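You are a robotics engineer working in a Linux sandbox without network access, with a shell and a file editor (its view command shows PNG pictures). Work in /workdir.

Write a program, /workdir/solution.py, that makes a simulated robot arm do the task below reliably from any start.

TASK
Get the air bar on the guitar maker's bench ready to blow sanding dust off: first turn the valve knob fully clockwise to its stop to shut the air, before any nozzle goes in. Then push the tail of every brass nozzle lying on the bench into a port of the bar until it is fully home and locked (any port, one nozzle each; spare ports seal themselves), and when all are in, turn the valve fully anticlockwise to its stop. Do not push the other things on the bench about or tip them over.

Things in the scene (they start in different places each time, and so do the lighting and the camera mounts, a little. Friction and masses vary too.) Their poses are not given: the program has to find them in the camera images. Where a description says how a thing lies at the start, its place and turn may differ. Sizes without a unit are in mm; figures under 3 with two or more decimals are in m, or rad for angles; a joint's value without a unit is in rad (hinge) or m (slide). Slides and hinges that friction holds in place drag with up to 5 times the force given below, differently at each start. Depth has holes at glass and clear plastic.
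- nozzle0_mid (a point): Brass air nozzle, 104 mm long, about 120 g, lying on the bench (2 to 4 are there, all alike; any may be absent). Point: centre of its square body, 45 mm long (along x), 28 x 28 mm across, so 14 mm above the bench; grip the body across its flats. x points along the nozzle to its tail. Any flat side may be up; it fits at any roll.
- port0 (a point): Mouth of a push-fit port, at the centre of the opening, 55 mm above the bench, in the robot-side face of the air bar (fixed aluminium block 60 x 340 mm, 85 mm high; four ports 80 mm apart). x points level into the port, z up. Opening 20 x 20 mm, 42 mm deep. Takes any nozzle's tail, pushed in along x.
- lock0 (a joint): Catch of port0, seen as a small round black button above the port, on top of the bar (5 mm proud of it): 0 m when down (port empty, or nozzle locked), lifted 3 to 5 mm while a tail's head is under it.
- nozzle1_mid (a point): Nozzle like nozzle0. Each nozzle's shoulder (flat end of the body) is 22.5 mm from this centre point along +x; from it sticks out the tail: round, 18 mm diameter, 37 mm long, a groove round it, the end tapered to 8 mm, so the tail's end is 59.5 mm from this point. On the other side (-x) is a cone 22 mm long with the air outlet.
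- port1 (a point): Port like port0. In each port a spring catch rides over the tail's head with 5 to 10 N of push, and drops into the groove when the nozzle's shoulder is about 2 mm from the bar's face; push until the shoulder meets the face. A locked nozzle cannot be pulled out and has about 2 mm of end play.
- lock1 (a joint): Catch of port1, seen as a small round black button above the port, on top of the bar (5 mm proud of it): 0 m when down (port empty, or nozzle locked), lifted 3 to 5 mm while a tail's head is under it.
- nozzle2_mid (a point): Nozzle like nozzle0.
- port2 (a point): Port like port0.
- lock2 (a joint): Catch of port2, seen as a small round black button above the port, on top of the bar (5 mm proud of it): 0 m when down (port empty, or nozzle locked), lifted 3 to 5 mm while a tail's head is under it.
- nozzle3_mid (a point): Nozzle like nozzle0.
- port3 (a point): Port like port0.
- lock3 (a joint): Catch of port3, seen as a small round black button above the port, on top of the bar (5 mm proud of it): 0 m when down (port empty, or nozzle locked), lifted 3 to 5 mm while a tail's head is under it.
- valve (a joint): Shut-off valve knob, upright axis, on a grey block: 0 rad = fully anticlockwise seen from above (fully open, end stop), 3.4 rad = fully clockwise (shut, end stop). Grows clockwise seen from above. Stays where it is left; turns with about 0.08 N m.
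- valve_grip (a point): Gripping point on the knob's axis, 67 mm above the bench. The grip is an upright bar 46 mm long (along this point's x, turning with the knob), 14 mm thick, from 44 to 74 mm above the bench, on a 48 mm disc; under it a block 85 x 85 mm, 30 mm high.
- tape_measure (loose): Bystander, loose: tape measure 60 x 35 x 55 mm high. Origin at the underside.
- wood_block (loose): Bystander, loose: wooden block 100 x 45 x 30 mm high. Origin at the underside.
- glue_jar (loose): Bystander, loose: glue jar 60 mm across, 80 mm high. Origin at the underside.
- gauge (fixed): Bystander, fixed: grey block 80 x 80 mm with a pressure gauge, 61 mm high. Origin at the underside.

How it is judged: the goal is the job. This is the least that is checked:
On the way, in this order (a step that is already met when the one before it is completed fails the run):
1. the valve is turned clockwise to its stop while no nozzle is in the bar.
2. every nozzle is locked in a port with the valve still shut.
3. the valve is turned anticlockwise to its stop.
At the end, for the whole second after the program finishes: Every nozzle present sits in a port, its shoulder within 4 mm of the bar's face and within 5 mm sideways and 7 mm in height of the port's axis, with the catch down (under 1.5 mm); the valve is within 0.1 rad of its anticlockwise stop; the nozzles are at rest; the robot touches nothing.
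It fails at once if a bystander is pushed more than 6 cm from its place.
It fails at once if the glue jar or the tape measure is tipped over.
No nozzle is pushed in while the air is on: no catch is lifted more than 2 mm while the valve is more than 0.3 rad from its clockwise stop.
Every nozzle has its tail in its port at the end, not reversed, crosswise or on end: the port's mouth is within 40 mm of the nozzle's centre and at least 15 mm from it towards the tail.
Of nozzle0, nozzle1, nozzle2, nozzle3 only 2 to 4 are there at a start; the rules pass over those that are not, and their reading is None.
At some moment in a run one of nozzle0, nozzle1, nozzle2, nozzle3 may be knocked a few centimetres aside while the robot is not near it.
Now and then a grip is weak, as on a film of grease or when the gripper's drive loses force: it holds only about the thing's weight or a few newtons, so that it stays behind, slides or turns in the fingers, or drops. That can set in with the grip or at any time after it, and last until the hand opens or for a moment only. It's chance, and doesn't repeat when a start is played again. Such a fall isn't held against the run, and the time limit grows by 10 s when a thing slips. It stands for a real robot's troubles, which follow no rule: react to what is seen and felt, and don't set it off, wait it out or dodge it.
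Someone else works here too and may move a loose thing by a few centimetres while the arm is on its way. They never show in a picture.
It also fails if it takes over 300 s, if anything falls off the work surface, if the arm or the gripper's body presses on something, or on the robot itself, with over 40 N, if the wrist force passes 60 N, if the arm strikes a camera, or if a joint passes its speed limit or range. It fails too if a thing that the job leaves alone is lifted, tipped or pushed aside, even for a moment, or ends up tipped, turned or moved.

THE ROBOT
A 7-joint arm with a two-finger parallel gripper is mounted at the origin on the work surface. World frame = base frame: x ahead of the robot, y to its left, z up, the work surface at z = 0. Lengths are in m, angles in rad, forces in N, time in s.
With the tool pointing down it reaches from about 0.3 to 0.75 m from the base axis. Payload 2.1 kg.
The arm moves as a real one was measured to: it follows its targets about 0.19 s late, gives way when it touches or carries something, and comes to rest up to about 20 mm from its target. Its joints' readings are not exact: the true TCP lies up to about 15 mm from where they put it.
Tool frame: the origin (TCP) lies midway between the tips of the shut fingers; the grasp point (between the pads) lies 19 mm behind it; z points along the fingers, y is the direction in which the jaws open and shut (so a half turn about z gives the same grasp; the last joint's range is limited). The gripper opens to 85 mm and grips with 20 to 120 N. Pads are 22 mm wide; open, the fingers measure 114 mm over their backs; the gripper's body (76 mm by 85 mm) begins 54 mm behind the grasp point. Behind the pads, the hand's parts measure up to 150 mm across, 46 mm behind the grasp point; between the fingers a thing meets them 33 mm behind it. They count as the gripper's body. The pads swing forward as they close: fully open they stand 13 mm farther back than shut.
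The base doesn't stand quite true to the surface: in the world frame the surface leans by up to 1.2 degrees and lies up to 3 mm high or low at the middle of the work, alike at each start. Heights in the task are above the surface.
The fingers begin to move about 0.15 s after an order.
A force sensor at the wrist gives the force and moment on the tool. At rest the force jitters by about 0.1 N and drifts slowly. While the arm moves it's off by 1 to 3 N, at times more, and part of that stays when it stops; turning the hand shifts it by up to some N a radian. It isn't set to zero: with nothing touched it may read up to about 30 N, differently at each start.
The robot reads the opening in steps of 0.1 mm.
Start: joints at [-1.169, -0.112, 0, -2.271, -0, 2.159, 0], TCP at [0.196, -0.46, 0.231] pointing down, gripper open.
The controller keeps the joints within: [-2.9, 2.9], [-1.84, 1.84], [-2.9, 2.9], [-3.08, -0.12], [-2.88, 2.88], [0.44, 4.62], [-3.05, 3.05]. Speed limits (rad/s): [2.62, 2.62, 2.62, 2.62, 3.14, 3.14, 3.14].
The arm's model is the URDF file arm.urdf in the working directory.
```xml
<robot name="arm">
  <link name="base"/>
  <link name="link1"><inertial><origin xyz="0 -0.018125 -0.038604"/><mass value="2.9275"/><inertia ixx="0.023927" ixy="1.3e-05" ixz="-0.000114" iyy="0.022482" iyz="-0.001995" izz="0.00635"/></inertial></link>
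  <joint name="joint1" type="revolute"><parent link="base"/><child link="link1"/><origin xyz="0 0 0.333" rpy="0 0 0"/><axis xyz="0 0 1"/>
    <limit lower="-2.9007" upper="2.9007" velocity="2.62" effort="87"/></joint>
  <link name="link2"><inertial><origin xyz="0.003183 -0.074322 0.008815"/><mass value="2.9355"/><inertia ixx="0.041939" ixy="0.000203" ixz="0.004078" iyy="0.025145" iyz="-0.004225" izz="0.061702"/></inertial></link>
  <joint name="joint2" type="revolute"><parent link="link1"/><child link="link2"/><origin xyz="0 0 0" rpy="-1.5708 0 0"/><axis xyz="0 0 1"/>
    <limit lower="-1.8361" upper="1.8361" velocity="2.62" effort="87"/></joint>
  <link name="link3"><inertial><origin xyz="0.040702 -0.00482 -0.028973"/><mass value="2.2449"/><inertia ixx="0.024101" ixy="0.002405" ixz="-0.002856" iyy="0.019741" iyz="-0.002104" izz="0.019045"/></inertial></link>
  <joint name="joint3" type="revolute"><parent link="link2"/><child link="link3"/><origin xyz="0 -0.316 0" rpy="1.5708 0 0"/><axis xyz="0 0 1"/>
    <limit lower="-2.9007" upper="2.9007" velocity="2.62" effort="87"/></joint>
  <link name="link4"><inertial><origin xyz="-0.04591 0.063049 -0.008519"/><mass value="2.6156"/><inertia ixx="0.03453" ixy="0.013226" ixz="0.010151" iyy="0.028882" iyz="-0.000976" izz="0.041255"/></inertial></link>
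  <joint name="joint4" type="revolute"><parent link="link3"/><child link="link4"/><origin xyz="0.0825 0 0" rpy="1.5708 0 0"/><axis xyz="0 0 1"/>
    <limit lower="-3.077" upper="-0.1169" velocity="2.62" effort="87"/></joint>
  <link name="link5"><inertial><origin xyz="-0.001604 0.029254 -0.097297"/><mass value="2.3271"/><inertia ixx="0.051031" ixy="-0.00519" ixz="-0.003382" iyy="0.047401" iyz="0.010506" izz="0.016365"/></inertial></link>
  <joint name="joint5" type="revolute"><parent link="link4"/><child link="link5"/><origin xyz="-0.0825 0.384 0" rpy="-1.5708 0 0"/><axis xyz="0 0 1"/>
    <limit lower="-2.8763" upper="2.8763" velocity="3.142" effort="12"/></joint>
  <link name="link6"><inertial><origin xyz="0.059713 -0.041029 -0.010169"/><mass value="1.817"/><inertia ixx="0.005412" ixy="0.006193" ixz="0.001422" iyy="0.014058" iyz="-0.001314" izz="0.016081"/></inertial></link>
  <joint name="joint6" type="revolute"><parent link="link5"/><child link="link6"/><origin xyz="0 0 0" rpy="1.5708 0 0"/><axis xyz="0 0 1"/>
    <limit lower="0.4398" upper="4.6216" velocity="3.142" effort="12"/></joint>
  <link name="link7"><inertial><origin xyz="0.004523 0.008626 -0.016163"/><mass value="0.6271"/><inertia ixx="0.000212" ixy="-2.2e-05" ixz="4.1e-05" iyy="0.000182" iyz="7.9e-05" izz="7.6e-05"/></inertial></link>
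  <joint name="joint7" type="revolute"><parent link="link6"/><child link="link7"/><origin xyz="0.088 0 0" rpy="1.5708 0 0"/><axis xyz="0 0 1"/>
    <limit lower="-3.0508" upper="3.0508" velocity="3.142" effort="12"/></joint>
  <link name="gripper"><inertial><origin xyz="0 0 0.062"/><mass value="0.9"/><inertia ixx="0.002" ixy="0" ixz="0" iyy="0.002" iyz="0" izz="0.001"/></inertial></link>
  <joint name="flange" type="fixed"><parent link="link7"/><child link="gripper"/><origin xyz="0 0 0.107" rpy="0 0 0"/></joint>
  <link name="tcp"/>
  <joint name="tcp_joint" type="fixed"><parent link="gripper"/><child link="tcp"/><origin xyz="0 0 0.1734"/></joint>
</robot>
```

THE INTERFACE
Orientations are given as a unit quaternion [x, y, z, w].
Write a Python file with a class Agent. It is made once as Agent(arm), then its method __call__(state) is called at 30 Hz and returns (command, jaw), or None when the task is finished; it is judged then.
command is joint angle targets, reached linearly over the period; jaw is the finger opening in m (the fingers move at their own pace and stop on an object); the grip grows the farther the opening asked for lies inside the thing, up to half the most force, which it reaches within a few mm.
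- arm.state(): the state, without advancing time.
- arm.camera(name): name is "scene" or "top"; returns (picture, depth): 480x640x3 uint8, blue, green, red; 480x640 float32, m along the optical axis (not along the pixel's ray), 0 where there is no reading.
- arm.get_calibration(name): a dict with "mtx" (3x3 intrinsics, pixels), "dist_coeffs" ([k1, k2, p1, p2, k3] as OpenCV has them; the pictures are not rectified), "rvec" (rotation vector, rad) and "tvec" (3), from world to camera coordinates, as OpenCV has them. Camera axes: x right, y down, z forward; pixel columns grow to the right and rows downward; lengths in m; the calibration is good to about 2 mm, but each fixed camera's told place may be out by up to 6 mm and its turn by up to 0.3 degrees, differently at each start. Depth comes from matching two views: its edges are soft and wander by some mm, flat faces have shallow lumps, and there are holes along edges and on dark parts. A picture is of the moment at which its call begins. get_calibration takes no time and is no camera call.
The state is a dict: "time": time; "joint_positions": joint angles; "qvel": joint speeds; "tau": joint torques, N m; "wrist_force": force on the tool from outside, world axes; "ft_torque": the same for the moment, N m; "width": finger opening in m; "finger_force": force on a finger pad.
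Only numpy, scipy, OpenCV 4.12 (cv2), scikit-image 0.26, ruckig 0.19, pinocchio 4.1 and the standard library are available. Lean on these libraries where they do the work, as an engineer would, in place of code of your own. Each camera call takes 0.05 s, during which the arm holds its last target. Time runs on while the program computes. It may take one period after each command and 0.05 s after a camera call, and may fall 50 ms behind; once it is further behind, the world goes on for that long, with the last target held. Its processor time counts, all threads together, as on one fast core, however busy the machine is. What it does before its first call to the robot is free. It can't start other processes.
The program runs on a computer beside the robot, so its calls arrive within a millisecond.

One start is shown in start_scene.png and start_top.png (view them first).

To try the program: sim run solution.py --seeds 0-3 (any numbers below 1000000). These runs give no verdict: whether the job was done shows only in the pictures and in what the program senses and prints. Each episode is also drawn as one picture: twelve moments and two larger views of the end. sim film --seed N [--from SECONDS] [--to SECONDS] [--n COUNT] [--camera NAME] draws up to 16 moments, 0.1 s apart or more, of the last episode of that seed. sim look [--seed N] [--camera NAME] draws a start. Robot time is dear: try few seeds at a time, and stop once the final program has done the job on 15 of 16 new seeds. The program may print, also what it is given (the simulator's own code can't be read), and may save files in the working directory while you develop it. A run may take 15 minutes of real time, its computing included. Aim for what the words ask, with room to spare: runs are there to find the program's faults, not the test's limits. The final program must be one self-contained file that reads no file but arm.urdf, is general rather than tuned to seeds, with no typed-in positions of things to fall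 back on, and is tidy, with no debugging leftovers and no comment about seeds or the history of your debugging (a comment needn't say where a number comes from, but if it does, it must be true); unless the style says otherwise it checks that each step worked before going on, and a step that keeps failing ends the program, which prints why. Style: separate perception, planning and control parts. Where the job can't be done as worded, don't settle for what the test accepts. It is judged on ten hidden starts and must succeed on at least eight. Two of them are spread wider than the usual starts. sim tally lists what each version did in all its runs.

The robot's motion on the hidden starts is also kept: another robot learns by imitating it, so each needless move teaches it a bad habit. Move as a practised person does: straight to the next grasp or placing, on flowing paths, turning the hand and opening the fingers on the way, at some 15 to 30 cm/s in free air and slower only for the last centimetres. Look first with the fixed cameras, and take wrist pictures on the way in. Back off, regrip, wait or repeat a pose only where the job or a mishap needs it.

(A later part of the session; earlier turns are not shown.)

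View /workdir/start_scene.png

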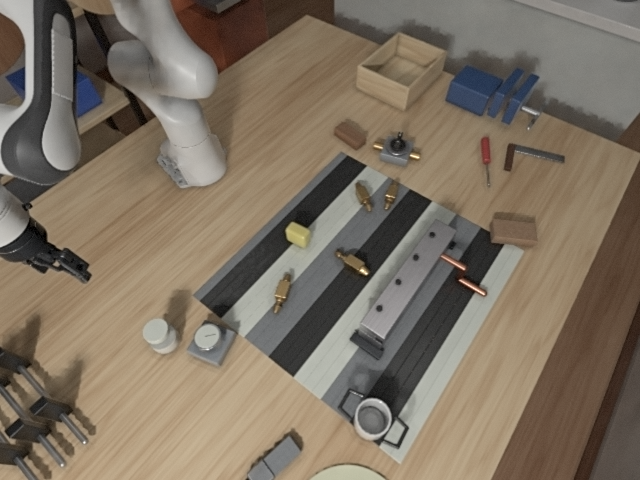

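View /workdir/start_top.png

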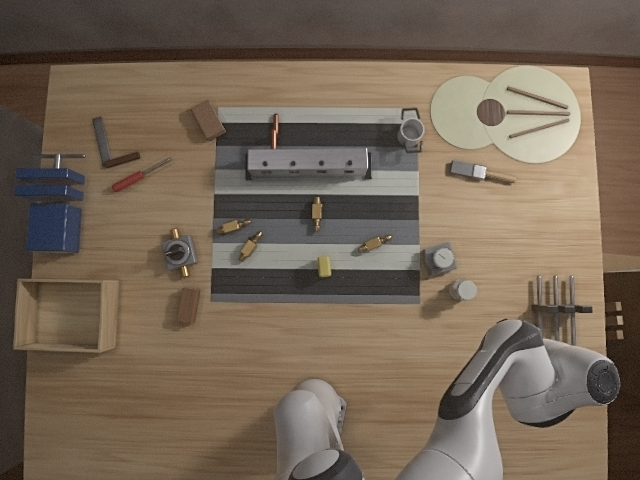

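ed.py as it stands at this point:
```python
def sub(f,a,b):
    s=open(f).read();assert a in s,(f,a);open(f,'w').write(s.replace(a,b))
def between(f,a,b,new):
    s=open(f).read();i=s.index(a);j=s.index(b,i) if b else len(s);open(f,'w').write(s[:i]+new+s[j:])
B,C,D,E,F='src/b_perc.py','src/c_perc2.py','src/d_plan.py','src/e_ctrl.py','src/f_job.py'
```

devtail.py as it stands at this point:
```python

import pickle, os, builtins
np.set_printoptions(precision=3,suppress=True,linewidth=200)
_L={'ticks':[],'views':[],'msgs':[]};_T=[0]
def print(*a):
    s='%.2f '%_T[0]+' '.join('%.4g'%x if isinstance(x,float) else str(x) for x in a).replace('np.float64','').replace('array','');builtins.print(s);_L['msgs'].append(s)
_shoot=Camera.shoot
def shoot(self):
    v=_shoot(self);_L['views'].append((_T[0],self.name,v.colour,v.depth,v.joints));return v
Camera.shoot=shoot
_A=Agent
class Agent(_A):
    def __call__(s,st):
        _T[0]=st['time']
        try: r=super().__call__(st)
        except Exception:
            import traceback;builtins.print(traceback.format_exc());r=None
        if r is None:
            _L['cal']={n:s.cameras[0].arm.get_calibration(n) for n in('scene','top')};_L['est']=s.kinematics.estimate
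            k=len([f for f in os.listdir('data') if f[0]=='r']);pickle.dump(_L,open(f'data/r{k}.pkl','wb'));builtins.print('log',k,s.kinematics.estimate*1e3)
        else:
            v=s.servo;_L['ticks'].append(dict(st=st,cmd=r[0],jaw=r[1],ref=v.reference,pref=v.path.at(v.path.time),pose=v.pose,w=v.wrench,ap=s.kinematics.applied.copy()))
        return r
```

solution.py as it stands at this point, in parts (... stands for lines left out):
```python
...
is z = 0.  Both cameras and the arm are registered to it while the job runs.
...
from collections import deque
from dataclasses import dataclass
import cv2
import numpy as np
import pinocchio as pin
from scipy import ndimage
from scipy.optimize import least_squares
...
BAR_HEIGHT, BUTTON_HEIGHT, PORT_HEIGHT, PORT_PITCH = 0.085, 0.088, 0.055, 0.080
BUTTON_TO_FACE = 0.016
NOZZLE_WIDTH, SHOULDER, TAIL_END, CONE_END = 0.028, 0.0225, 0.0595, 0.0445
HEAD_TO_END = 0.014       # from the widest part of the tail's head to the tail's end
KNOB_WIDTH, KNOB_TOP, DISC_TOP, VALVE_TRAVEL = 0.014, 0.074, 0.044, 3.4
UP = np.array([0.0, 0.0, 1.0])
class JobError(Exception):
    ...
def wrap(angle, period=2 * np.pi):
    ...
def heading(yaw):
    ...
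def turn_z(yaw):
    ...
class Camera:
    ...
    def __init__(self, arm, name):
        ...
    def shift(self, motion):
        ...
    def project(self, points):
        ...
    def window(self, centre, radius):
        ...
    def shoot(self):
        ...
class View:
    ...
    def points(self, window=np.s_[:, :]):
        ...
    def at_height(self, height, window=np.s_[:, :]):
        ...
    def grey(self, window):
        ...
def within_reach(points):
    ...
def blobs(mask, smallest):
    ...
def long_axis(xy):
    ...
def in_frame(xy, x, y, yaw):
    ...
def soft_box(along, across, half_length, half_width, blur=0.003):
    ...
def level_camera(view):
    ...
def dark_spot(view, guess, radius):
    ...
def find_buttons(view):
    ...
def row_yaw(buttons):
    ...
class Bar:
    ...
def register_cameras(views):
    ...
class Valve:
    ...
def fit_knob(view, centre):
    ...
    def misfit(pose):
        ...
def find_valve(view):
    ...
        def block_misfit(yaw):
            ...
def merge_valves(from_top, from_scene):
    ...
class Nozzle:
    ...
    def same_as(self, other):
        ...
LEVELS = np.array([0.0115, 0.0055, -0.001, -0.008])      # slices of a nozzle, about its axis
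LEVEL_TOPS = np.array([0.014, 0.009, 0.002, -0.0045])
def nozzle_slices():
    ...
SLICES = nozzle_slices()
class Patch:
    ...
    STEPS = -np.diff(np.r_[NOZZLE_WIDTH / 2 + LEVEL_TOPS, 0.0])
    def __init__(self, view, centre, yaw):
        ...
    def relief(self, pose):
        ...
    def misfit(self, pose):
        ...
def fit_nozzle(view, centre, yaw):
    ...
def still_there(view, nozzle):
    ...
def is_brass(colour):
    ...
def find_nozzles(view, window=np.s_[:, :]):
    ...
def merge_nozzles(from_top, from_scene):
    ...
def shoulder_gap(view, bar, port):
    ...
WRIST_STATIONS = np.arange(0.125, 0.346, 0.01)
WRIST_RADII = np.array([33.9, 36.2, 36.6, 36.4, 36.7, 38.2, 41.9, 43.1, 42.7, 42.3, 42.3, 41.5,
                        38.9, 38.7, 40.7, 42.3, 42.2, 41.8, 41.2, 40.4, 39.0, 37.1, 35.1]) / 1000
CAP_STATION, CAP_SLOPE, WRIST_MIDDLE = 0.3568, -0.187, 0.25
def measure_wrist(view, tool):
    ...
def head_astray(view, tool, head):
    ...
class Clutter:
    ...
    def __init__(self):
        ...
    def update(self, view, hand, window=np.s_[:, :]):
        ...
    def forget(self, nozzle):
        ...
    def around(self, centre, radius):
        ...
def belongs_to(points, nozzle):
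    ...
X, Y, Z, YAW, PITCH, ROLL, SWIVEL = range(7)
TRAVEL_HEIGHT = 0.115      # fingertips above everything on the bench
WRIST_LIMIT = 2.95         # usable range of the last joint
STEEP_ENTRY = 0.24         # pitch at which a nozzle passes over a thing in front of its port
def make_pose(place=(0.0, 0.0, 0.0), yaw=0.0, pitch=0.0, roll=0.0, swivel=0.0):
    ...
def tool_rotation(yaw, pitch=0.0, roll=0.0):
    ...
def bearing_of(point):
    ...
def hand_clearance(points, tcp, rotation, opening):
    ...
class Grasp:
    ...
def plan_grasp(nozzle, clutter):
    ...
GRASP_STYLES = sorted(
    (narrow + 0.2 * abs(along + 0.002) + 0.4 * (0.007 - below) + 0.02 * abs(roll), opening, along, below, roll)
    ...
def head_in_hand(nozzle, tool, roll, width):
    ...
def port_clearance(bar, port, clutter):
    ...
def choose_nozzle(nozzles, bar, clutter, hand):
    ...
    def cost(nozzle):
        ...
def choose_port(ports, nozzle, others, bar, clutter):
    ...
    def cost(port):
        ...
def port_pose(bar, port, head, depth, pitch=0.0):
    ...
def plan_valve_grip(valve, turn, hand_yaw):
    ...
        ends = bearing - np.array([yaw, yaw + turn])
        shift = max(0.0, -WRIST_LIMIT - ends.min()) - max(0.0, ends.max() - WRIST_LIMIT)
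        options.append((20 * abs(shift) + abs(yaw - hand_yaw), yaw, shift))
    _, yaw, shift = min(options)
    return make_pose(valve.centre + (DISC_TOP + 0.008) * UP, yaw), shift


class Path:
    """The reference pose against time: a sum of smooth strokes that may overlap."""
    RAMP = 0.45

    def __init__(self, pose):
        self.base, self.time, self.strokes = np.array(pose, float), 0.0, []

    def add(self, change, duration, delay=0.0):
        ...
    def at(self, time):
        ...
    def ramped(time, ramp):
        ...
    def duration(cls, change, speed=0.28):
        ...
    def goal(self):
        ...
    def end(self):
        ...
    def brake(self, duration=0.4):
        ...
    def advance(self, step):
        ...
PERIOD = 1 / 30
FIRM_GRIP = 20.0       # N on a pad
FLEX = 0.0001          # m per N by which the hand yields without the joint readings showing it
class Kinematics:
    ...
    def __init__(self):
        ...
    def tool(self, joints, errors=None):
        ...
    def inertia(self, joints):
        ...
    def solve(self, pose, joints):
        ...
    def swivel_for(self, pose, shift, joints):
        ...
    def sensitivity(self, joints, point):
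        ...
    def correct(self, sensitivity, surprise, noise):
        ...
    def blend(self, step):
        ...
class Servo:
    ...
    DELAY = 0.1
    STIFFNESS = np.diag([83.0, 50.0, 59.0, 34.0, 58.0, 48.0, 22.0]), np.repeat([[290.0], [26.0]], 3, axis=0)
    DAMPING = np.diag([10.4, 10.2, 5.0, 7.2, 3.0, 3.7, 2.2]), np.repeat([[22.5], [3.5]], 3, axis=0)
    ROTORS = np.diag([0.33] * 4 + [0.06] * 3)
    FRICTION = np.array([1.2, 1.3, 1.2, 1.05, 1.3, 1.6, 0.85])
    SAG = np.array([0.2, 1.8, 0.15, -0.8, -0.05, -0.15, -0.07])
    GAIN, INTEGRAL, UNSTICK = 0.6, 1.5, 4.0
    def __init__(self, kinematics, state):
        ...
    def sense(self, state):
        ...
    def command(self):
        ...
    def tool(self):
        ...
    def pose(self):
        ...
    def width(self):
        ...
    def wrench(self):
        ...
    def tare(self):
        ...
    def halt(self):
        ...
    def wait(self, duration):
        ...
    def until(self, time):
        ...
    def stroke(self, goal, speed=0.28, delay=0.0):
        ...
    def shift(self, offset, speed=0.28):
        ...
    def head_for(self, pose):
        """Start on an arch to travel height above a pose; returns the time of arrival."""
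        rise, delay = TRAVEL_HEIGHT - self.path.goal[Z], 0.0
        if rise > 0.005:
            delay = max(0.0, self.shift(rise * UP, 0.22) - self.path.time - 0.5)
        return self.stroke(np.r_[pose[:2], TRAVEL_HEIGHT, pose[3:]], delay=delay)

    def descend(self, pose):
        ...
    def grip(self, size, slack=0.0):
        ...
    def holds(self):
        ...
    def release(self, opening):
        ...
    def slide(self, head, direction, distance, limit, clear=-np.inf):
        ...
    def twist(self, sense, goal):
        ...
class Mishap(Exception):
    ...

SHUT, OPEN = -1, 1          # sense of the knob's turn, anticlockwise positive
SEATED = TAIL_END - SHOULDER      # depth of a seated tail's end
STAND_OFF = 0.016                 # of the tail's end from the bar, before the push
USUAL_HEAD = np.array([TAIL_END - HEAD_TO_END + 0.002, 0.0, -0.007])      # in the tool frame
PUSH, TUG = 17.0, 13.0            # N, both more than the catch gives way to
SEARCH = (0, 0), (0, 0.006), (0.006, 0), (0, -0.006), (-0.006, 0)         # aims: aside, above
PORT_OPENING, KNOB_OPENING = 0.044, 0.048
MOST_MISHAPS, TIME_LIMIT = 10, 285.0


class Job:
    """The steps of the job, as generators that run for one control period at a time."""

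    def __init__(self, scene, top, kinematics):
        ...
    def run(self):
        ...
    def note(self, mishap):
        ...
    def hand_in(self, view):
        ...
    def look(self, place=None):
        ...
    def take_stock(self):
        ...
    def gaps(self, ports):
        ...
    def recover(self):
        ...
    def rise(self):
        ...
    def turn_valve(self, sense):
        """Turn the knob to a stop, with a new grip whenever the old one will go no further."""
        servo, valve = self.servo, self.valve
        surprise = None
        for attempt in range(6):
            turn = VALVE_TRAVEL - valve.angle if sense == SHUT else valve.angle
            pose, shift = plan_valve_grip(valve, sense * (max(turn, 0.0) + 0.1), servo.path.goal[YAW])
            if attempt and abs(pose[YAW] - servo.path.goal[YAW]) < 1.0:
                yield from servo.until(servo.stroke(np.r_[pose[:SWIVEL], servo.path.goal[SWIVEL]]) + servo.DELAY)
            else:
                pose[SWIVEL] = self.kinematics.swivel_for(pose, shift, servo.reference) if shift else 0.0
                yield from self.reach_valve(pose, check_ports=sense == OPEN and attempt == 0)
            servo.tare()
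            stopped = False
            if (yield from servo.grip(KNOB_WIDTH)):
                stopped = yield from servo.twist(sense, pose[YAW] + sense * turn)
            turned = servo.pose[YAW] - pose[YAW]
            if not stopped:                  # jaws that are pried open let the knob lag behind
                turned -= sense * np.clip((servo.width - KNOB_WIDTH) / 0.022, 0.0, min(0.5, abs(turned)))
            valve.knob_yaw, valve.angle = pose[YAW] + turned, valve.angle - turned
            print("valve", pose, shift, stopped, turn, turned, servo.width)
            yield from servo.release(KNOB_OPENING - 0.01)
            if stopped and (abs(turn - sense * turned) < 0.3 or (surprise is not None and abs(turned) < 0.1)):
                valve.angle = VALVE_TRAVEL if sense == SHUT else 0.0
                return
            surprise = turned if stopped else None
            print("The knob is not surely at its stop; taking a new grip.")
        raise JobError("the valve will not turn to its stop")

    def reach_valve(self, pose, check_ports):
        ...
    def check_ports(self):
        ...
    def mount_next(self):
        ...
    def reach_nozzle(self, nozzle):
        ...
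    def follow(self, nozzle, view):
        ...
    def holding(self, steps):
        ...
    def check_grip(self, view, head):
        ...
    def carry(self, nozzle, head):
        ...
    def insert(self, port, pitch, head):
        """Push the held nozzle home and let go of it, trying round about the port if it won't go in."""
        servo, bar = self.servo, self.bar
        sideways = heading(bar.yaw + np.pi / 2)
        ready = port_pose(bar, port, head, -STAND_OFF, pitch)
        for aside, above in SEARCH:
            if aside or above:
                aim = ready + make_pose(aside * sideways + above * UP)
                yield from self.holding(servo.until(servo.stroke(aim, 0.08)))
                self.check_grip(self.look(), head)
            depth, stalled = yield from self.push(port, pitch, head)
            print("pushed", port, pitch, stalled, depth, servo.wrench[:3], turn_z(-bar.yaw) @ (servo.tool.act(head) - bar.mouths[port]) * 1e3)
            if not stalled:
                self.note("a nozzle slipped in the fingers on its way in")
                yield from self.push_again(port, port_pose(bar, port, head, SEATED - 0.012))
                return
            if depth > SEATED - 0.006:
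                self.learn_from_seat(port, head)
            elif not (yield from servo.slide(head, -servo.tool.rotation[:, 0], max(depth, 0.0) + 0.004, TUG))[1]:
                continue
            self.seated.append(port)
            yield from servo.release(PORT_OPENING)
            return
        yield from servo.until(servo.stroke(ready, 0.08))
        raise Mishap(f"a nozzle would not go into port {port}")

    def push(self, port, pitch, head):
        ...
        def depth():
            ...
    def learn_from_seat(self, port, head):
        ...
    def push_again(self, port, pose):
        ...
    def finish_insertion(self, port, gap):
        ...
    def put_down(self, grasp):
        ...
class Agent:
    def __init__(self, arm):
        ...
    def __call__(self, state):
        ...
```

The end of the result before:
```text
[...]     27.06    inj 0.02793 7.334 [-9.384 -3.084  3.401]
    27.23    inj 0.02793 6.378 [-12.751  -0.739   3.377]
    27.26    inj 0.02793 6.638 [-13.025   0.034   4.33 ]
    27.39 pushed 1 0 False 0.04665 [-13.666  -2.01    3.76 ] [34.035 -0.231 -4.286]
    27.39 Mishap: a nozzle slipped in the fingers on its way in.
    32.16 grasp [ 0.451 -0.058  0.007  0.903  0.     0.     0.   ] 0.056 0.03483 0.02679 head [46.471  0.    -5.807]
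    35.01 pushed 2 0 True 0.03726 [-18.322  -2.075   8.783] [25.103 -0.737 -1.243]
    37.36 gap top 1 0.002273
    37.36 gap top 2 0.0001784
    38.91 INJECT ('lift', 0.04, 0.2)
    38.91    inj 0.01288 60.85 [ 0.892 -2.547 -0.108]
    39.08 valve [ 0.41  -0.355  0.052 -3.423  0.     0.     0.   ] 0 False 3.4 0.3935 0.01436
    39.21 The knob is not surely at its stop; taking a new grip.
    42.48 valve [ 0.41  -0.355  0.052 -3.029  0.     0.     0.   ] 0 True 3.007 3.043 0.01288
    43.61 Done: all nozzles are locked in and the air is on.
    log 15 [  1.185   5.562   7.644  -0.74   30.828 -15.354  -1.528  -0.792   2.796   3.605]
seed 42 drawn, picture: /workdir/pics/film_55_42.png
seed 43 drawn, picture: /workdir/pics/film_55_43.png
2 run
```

```bash
cd /workdir; python3 - <<'X'
from ed import *
sub(F,"""            if not stalled:
                self.note(""","""            if not servo.holds:
                raise Mishap("a nozzle slipped out of the fingers")
            if not stalled:
                self.note(""")
sub(F,"0.044, 0.048","0.044, 0.042")
sub(F,"servo.release(KNOB_OPENING - 0.01)","servo.release(KNOB_OPENING - 0.006)")
sub(E,"        return self.stroke(np.r_[pose[:2], TRAVEL_HEIGHT, pose[3:]], delay=delay)\n",'''        bow = bow_round_base(self.path.goal, pose)
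        arrival = self.stroke(np.r_[pose[:2], TRAVEL_HEIGHT, pose[3:]], delay=delay)
        half = (arrival - self.path.time - delay) / 2
        self.path.add(bow, half, delay)
        self.path.add(-bow, half, delay + half)
        return arrival
''')
sub(D,"class Path:",'''def bow_round_base(start, end):
    """How far to bow a level move outwards so that the arm need not fold up tightly."""
    line = np.linspace(start[:2], end[:2], 21)
    radii = np.linalg.norm(line, axis=1)
    short = min(0.32, radii[0], radii[-1]) - radii.min()
    return make_pose(short * heading(bearing_of(line[radii.argmin()])))


class Path:''')
X
sed -i "s/_L\['views'\].append((_T\[0\],self.name,v.colour,v.depth,v.joints))/len(_L['views'])<22 and &/" devtail.py
sed -i -E 's/^( *)print\("(wrist|still|gap|valve|grasp|followed|pushed)"(.*)$/&  #DBG/' src/*.py
cat > mk.sh <<'E'
cat src/*.py | grep -v '#DBG' > solution.py; cat src/*.py devtail.py > dev.py
E
sh mk.sh; ls src; wc -l src/*; cat src/f_job.py
```

```bash
cd /workdir; cat > inj2.py <<'E'

_h=head_in_hand;_n=[0]
def head_in_hand(*a):
    _n[0]+=1;h=_h(*a);d={1:[0,.008,0],2:[0,0,-.02],3:[0,.009,.009]}.get(_n[0],[0,0,0]);print('BIAS',d);return h+d
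E
(cat dev.py inj.py inj2.py; echo "PLAN={5:('push',.045,.4)}") > dev2.py; sim run dev2.py --seeds 44-44 | grep -v " wrist \| still "
```

```text
a_head.py
b_perc.py
c_perc2.py
d_plan.py
e_ctrl.py
f_job.py
   44 src/a_head.py
  385 src/b_perc.py
   87 src/c_perc2.py
  195 src/d_plan.py
  267 src/e_ctrl.py
  391 src/f_job.py
 1369 total
# --------------------------------------------------------------------------
# The job
# --------------------------------------------------------------------------

class Mishap(Exception):
    """A try has failed in a way that another try may put right."""


SHUT, OPEN = -1, 1          # sense of the knob's turn, anticlockwise positive
SEATED = TAIL_END - SHOULDER      # depth of a seated tail's end
STAND_OFF = 0.016                 # of the tail's end from the bar, before the push
USUAL_HEAD = np.array([TAIL_END - HEAD_TO_END + 0.002, 0.0, -0.007])      # in the tool frame
PUSH, TUG = 17.0, 13.0            # N, both more than the catch gives way to
SEARCH = (0, 0), (0, 0.006), (0.006, 0), (0, -0.006), (-0.006, 0)         # aims: aside, above
PORT_OPENING, KNOB_OPENING = 0.044, 0.042
MOST_MISHAPS, TIME_LIMIT = 10, 285.0


class Job:
    """The steps of the job, as generators that run for one control period at a time."""

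    def __init__(self, scene, top, kinematics):
        """Survey the bench with the arm still at its start."""
        self.scene, self.top, self.kinematics = scene, top, kinematics
        views = [scene.shoot(), top.shoot()]
        self.bar = register_cameras(views)
        kinematics.base = pin.SE3.Interpolate(*(camera.pose * camera.told_pose.inverse() for camera in (scene, top)), 0.5)
        self.valve = merge_valves(find_valve(views[1]), find_valve(views[0]))
        self.lying = merge_nozzles(find_nozzles(views[1]), find_nozzles(views[0]))[:4]
        if not self.lying:
            raise JobError("no camera shows a nozzle")
        self.count, self.seated, self.mishaps = len(self.lying), [], 0
        self.clutter = Clutter()
        for view in views:
            self.clutter.update(view, self.hand_in(view))
        self.servo = Servo(kinematics, scene.arm.state())

    def run(self):
        yield from self.turn_valve(SHUT)
        while True:
            try:
                if len(self.seated) < self.count:
                    yield from self.mount_next()
                else:
                    yield from self.turn_valve(OPEN)
                    break
            except Mishap as mishap:
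                self.note(mishap)
                yield from self.recover()
        yield from self.rise()

    def note(self, mishap):
        print(f"Mishap: {mishap}.")
        self.mishaps += 1
        if self.mishaps > MOST_MISHAPS:
            raise JobError(f"too many mishaps, the last: {mishap}")

    # Looking

    def hand_in(self, view):
        return self.kinematics.tool(view.joints)[0].translation

    def look(self, place=None):
        """A scene picture; it corrects the arm's model, and the clutter round a place."""
        view, kinematics = self.scene.shoot(), self.kinematics
        seen = measure_wrist(view, kinematics.tool(view.joints, kinematics.estimate)[0])
        if seen is not None:
            kinematics.correct(kinematics.sensitivity(view.joints, -WRIST_MIDDLE * UP), *seen)
            print("wrist", seen[0] * 1e3)  #DBG
        if place is not None:
            self.clutter.update(view, self.hand_in(view), self.scene.window(place, 0.13))
        return view

    def take_stock(self):
        """Bring the list of lying nozzles up to date; returns whether all are accounted for."""
        views = [self.look(), self.top.shoot()]
        found = merge_nozzles(find_nozzles(views[1]), find_nozzles(views[0]))
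        hidden = [nozzle for nozzle in self.lying if not any(nozzle.same_as(other) for other in found)
                  and all(still_there(view, nozzle) is not False for view in views)]
        self.count = min(4, max(self.count, len(self.seated) + len(found)))
        self.lying = (found + hidden)[:self.count - len(self.seated)]
        for view in views:
            self.clutter.update(view, self.hand_in(view))
        return len(self.lying) + len(self.seated) == self.count

    def gaps(self, ports):
        """Each port's shoulder gap, as far as a camera shows it."""
        gaps = dict.fromkeys(ports)
        for camera in (self.top, self.scene):
            hidden = [port for port in ports if gaps[port] is None]
            if hidden:
                view = camera.shoot()
                gaps.update({port: shoulder_gap(view, self.bar, port) for port in hidden})
        return {port: gap for port, gap in gaps.items() if gap is not None}

    def recover(self):
        """Let go, and find the nozzles again; the arm moves aside only if it hides one."""
        servo = self.servo
        yield from servo.release(max(servo.jaw, PORT_OPENING))
        yield from self.rise()
        bearing = bearing_of(servo.path.goal)
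        for aside in (None, min(bearing + 0.6, 1.2), -1.1):
            if aside is not None:
                yield from servo.until(servo.head_for(make_pose(0.42 * heading(aside), aside)))
            if self.take_stock():
                return
            for port, gap in self.gaps([port for port in range(4) if port not in self.seated]).items():
                if np.isfinite(gap):
                    yield from self.finish_insertion(port, gap)
                    return (yield from self.recover())
        raise JobError("a nozzle is lost: it neither lies flat on the bench nor sits in a port")

    def rise(self):
        servo = self.servo
        servo.shift((TRAVEL_HEIGHT - servo.path.goal[Z]) * UP, 0.22)
        yield from servo.until(servo.path.end + servo.DELAY)

    # The valve

    def turn_valve(self, sense):
        """Turn the knob to a stop, with a new grip whenever the old one will go no further."""
        servo, valve = self.servo, self.valve
        surprise = None
        for attempt in range(6):
            turn = VALVE_TRAVEL - valve.angle if sense == SHUT else valve.angle
            pose, shift = plan_valve_grip(valve, sense * (max(turn, 0.0) + 0.1), servo.path.goal[YAW])
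            if attempt and abs(pose[YAW] - servo.path.goal[YAW]) < 1.0:
                yield from servo.until(servo.stroke(np.r_[pose[:SWIVEL], servo.path.goal[SWIVEL]]) + servo.DELAY)
            else:
                pose[SWIVEL] = self.kinematics.swivel_for(pose, shift, servo.reference) if shift else 0.0
                yield from self.reach_valve(pose, check_ports=sense == OPEN and attempt == 0)
            servo.tare()
            stopped = False
            if (yield from servo.grip(KNOB_WIDTH)):
                stopped = yield from servo.twist(sense, pose[YAW] + sense * turn)
            turned = servo.pose[YAW] - pose[YAW]
            if not stopped:                  # jaws that are pried open let the knob lag behind
                turned -= sense * np.clip((servo.width - KNOB_WIDTH) / 0.022, 0.0, min(0.5, abs(turned)))
            valve.knob_yaw, valve.angle = pose[YAW] + turned, valve.angle - turned
            print("valve", pose, shift, stopped, turn, turned, servo.width)  #DBG
            yield from servo.release(KNOB_OPENING - 0.006)
            if stopped and (abs(turn - sense * turned) < 0.3 or (surprise is not None and abs(turned) < 0.1)):
                valve.angle = VALVE_TRAVEL if sense == SHUT else 0.0
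                return
            surprise = turned if stopped else None
            print("The knob is not surely at its stop; taking a new grip.")
        raise JobError("the valve will not turn to its stop")

    def reach_valve(self, pose, check_ports):
        servo = self.servo
        for _ in range(3):
            arrival = servo.head_for(pose)
            for lead in (0.6,) if check_ports else (1.3, 0.9, 0.5):
                if servo.path.time < arrival - lead + 0.2:
                    yield from servo.until(arrival - lead)
                    self.look()
                    servo.jaw = KNOB_OPENING
                    yield
            if check_ports:
                yield from servo.until(arrival - 0.45)
                self.check_ports()
            yield from servo.until(arrival - 0.38)
            servo.jaw = KNOB_OPENING
            if (yield from servo.descend(pose)) < 0.008:
                return
        raise JobError("the hand meets something on its way down to the valve")

    def check_ports(self):
        """Before the air goes on: no port that was filled may look otherwise."""
        for port, gap in self.gaps(self.seated).items():
            if gap > 0.008:
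                self.seated.remove(port)
                raise Mishap(f"port {port} has no nozzle fully home")

    # The nozzles

    def mount_next(self):
        servo = self.servo
        nozzle = choose_nozzle(self.lying, self.bar, self.clutter, servo.path.goal[:3])
        nozzle, grasp = yield from self.reach_nozzle(nozzle)
        self.lying.remove(nozzle)
        self.clutter.forget(nozzle)
        if (yield from servo.descend(grasp.pose)) > 0.008:
            raise Mishap("a finger met something on the way down to a nozzle")
        slack = NOZZLE_WIDTH * abs(grasp.pose[ROLL])
        if not (yield from servo.grip(NOZZLE_WIDTH, slack)):
            on_flats = servo.holds
            yield from servo.release(grasp.opening)
            if not (on_flats and (yield from servo.grip(NOZZLE_WIDTH, slack))):
                raise Mishap("no firm grip on a nozzle's flats")
        head = head_in_hand(nozzle, servo.tool, grasp.pose[ROLL], servo.width)
        print("grasp", grasp.pose, grasp.opening, grasp.clearance, servo.width, "head", head * 1e3)  #DBG
        try:
            port, pitch = yield from self.carry(nozzle, head)
            yield from self.insert(port, pitch, head)
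        except Mishap:
            if servo.holds and servo.jaw < NOZZLE_WIDTH:
                yield from self.put_down(grasp)
            raise

    def reach_nozzle(self, nozzle):
        """Move above a nozzle, making sure at the last moment that it still lies there."""
        servo = self.servo
        grasp = plan_grasp(nozzle, self.clutter)
        arrival = servo.head_for(grasp.pose)
        for lead in (0.95, 0.45, 0.1):
            if servo.path.time > arrival - lead + 0.25 and lead > 0.45:
                continue
            yield from servo.until(arrival - lead)
            view = self.look(nozzle.centre)
            there = still_there(view, nozzle)
            if there is None:
                yield
                view = self.top.shoot()
                self.clutter.update(view, self.hand_in(view), self.top.window(nozzle.centre, 0.13))
                there = still_there(view, nozzle)
            if there is False:
                nozzle = self.follow(nozzle, view)
            grasp = plan_grasp(nozzle, self.clutter)
            if abs(grasp.pose - servo.path.goal)[[X, Y, YAW, ROLL]].max() > 0.002:
                arrival = max(arrival, servo.head_for(grasp.pose))
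            servo.jaw = grasp.opening
            yield
            if there is not None and lead <= 0.45:
                break
        yield from servo.until(arrival - 0.38)
        return nozzle, grasp

    def follow(self, nozzle, view):
        """The new place of a nozzle that has been moved a little."""
        self.lying.remove(nozzle)
        found = [new for new in find_nozzles(view, view.camera.window(nozzle.centre, 0.15))
                 if not any(new.same_as(other) for other in self.lying)]
        if not found:
            raise Mishap("a nozzle is no longer where it lay")
        moved = min(found, key=lambda new: np.linalg.norm(new.centre - nozzle.centre))
        if abs(wrap(moved.yaw - nozzle.yaw)) > np.pi - 0.5:
            moved.yaw = wrap(moved.yaw + np.pi)
        print("followed", nozzle, moved)  #DBG
        self.lying.append(moved)
        return moved

    def holding(self, steps):
        """Run a move for as long as the nozzle stays in the fingers."""
        while True:
            if not self.servo.holds:
                self.servo.path.brake()
                raise Mishap("a nozzle slipped out of the fingers")
            try:
                next(steps)
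            except StopIteration as finished:
                return finished.value
            yield

    def check_grip(self, view, head):
        if head_astray(view, self.kinematics.tool(view.joints)[0], head):
            raise Mishap("a nozzle has shifted in the fingers")

    def carry(self, nozzle, head):
        """Bring the held nozzle in front of a free port; returns the port and the entry's pitch."""
        servo, bar = self.servo, self.bar
        free = [port for port in range(4) if port not in self.seated]
        port, pitch = choose_port(free, nozzle, self.lying, bar, self.clutter)
        arrival = servo.head_for(port_pose(bar, port, head, -STAND_OFF, pitch))
        yield from self.holding(servo.until(arrival - 0.45))
        self.check_grip(self.look(bar.mouths[port] - 0.07 * heading(bar.yaw)), head)
        if not pitch and port_clearance(bar, port, self.clutter) < 0.004:
            port, pitch = choose_port(free, nozzle, self.lying, bar, self.clutter)
            arrival = servo.head_for(port_pose(bar, port, head, -STAND_OFF, pitch))
            yield from self.holding(servo.until(arrival - 0.38))
        arrival = servo.stroke(port_pose(bar, port, head, -STAND_OFF, pitch), 0.2)
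        yield from self.holding(servo.until(arrival - 0.2))
        return port, pitch

    def insert(self, port, pitch, head):
        """Push the held nozzle home and let go of it, trying round about the port if it won't go in."""
        servo, bar = self.servo, self.bar
        sideways = heading(bar.yaw + np.pi / 2)
        ready = port_pose(bar, port, head, -STAND_OFF, pitch)
        for aside, above in SEARCH:
            if aside or above:
                aim = ready + make_pose(aside * sideways + above * UP)
                yield from self.holding(servo.until(servo.stroke(aim, 0.08)))
                self.check_grip(self.look(), head)
            depth, stalled = yield from self.push(port, pitch, head)
            print("pushed", port, pitch, stalled, depth, servo.wrench[:3], turn_z(-bar.yaw) @ (servo.tool.act(head) - bar.mouths[port]) * 1e3)  #DBG
            if not servo.holds:
                raise Mishap("a nozzle slipped out of the fingers")
            if not stalled:
                self.note("a nozzle slipped in the fingers on its way in")
                yield from self.push_again(port, port_pose(bar, port, head, SEATED - 0.012))
                return
            if depth > SEATED - 0.006:
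                self.learn_from_seat(port, head)
            elif not (yield from servo.slide(head, -servo.tool.rotation[:, 0], max(depth, 0.0) + 0.004, TUG))[1]:
                continue
            self.seated.append(port)
            yield from servo.release(PORT_OPENING)
            return
        yield from servo.until(servo.stroke(ready, 0.08))
        raise Mishap(f"a nozzle would not go into port {port}")

    def push(self, port, pitch, head):
        """One push from the stand-off; returns how deep the tail got and whether the hand stalled."""
        servo, bar = self.servo, self.bar
        inward = heading(bar.yaw)

        def depth():
            return (servo.tool.act(head) - bar.mouths[port]) @ inward + HEAD_TO_END

        if pitch:                            # head in first, then level out about it
            start, slope = depth(), tool_rotation(bar.yaw, pitch)[:, 0]
            gone, stalled = yield from servo.slide(head, slope, HEAD_TO_END - start, PUSH, clear=-start - 0.009)
            if stalled:
                return start + gone, True
            servo.path.add(port_pose(bar, port, head, HEAD_TO_END) - port_pose(bar, port, head, HEAD_TO_END, pitch), 0.7)
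            yield from servo.wait(0.3)
        start = depth()
        gone, stalled = yield from servo.slide(head, inward, SEATED + 0.008 - start, PUSH, clear=-start - 0.009)
        return start + gone, stalled

    def learn_from_seat(self, port, head):
        """A seated tail is on the port's axis, which shows the model's sideways error."""
        kinematics, joints = self.kinematics, np.array(self.servo.state["joint_positions"])
        sideways = heading(self.bar.yaw + np.pi / 2)[None]
        surprise = sideways @ (self.bar.mouths[port] - kinematics.tool(joints, kinematics.estimate)[0].act(head))
        kinematics.correct(sideways @ kinematics.sensitivity(joints, head)[:3], surprise, 0.0015 ** 2)

    def push_again(self, port, pose):
        """Take a new grip on a nozzle that is part way in, push it home and tug to test the catch."""
        servo, inward = self.servo, heading(self.bar.yaw)
        for _ in range(3):
            yield from servo.release(PORT_OPENING)
            yield from servo.until(servo.stroke(pose, 0.08) + servo.DELAY)
            servo.tare()
            if not (yield from servo.grip(NOZZLE_WIDTH)):
                if servo.holds:
                    continue
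                break
            yield from servo.slide(USUAL_HEAD, inward, 0.032, PUSH)
            if (yield from servo.slide(USUAL_HEAD, -inward, 0.008, TUG))[1]:
                self.seated.append(port)
                yield from servo.release(PORT_OPENING)
                return
        yield from servo.release(PORT_OPENING)
        raise Mishap(f"the nozzle in port {port} did not lock")

    def finish_insertion(self, port, gap):
        """Go to a nozzle that was seen in a port, and push it home."""
        servo = self.servo
        pose = port_pose(self.bar, port, USUAL_HEAD, SEATED - max(gap, 0.0))
        servo.jaw = PORT_OPENING
        yield from servo.until(servo.head_for(pose) - 0.38)
        try:
            if (yield from servo.descend(pose)) > 0.008:
                raise Mishap(f"a finger met something on the way down to port {port}")
            yield from self.push_again(port, pose)
        except Mishap as mishap:
            self.note(mishap)

    def put_down(self, grasp):
        """Lay the held nozzle back where it was picked up."""
        servo = self.servo
        yield from servo.until(servo.head_for(grasp.pose) - 0.38)
        yield from servo.descend(grasp.pose + make_pose(0.002 * UP))
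        yield from servo.release(grasp.opening)


class Agent:
    def __init__(self, arm):
        self.kinematics = Kinematics()
        self.cameras = Camera(arm, "scene"), Camera(arm, "top")
        self.servo = self.steps = None

    def __call__(self, state):
        try:
            if self.servo is None:
                job = Job(*self.cameras, self.kinematics)
                self.servo, self.steps = job.servo, job.run()
                state = self.servo.state
            if state["time"] > TIME_LIMIT:
                raise JobError("the time is up")
            self.servo.sense(state)
            next(self.steps)
        except StopIteration:
            print("Done: all nozzles are locked in and the air is on.")
            return None
        except JobError as error:
            print(f"Giving up: {error}.")
            return None
        return self.servo.command()
```

```text
seed 44: ran (75.02 s, 1.5 s of it while the program computed)
  peaks (forces smoothed over 0.04 s; joint_speed as a share of its limit): {'wrist_N': 25.45, 'joint_speed': 0.82}; upsets: ['nozzle3 knocked at 44.5 s']
  printed:
    4.13 valve [ 0.413 -0.294  0.052 -1.989  0.     0.     0.   ] 0 True 1.351 -1.348 0.01265
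    7.23 BIAS [0, 0.008, 0]
    7.23 grasp [ 0.562 -0.134  0.007 -1.074  0.     0.     0.   ] 0.056 0.03531 0.02668 head [47.343  8.    -5.602]
    9.62 pushed 0 0 True -0.003454 [-17.465  -0.568   4.779] [-15.719   1.798  -3.327]
    11.37 pushed 0 0 True -0.002864 [-17.695  -1.873   3.431] [-15.086   2.043  -2.643]
    13.08 pushed 0 0 True -0.00308 [-17.933  -1.877   3.34 ] [-15.278   7.041  -9.465]
    14.73 pushed 0 0 True -0.002872 [-16.912  -2.177   4.004] [-15.167   1.864 -15.322]
    17.15 pushed 0 0 True 0.03344 [-18.514  -2.353   7.617] [21.302 -7.363 -1.458]
    20.38 BIAS [0, 0, -0.02]
    20.38 grasp [0.541 0.197 0.007 1.91  0.    0.    0.   ] 0.056 0.01703 0.02668 head [ 44.601   0.    -26.297]
    24.27 Mishap: a nozzle has shifted in the fingers.
    26.12 Mishap: a finger met something on the way down to a nozzle.
    27.74 Mishap: a finger met something on the way down to a nozzle.
    28.91 Mishap: a finger met something on the way down to a nozzle.
    30.12 Mishap: a finger met something on the way down to a nozzle.
    31.51 Mishap: a finger met something on the way down to a nozzle.
    32.72 Mishap: a finger met something on the way down to a nozzle.
    34.79 BIAS [0, 0.009, 0.009]
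    34.79 grasp [0.545 0.194 0.007 1.937 0.    0.    0.   ] 0.056 0.01908 0.02656 head [43.767  9.     6.958]
    37.74 pushed 3 0 True 0.00485 [-18.018  -2.255   4.079] [-7.335 -1.209 -8.359]
    39.76 pushed 3 0 True 0.004725 [-17.4    -2.372   4.024] [-7.519 -1.363 -1.457]
    41.67 pushed 3 0 True 0.004946 [-17.903  -1.731   3.553] [-7.258  6.46  -7.87 ]
    43.59 pushed 3 0 True 0.005337 [-17.965  -2.735   3.87 ] [ -6.846  -1.148 -14.149]
    46.24 pushed 3 0 True 0.04189 [-17.866  -4.02    5.781] [ 29.712  -7.899 -10.845]
    49.27 BIAS [0, 0, 0]
    49.27 grasp [0.459 0.187 0.007 2.368 0.    0.    0.   ] 0.056 0.05706 0.02679 head [45.748  0.    -7.023]
    52.23 INJECT ('push', 0.045, 0.4)
    52.23    inj 0.0269 61.48 [-5.878  1.659  7.278]
    52.26    inj 0.02679 61.21 [-6.071  2.178  7.431]
    52.42 pushed 2 0 False 0.02122 [-1.031  0.014  1.112] [ 7.319  2.521 -0.388]
    52.42 Mishap: a nozzle slipped out of the fingers.
    54.11 Mishap: a finger met something on the way down to a nozzle.
    56.42 BIAS [0, 0, 0]
    56.42 grasp [ 0.581 -0.008  0.007  0.046  0.     0.     0.   ] 0.048 0.01188 0.02611 head [51.626  0.     4.42 ]
    58.17 pushed 2 0 True 0.001884 [-17.334  -2.708   4.071] [-10.361   3.329  -8.507]
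    60.72 pushed 2 0 True 0.03628 [-20.846  -2.175   8.943] [24.369  2.321  3.094]
    63.32 BIAS [0, 0, 0]
    63.32 grasp [ 0.438 -0.12   0.007 -0.717  0.     0.     0.   ] 0.056 0.0605 0.02679 head [48.691  0.    -6.649]
    66.27 pushed 1 0 True 0.03521 [-20.001  -0.439   7.22 ] [23.198  1.845 -1.678]
    68.58 gap top 0 -0.002526
    68.58 gap top 3 -0.004652
    68.58 gap top 2 -0.003652
    68.58 gap top 1 -0.001369
    72.53 valve [ 0.413 -0.294  0.052 -3.337  0.     0.     0.   ] 0 True 3.4 3.434 0.01288
    73.63 Done: all nozzles are locked in and the air is on.
    log 17 [ -0.731   4.059  10.93   -3.845  34.972 -11.166 -35.353   4.993  -1.678  -2.12 ]
seed 44 drawn, picture: /workdir/pics/film_56_44.png
1 run
```

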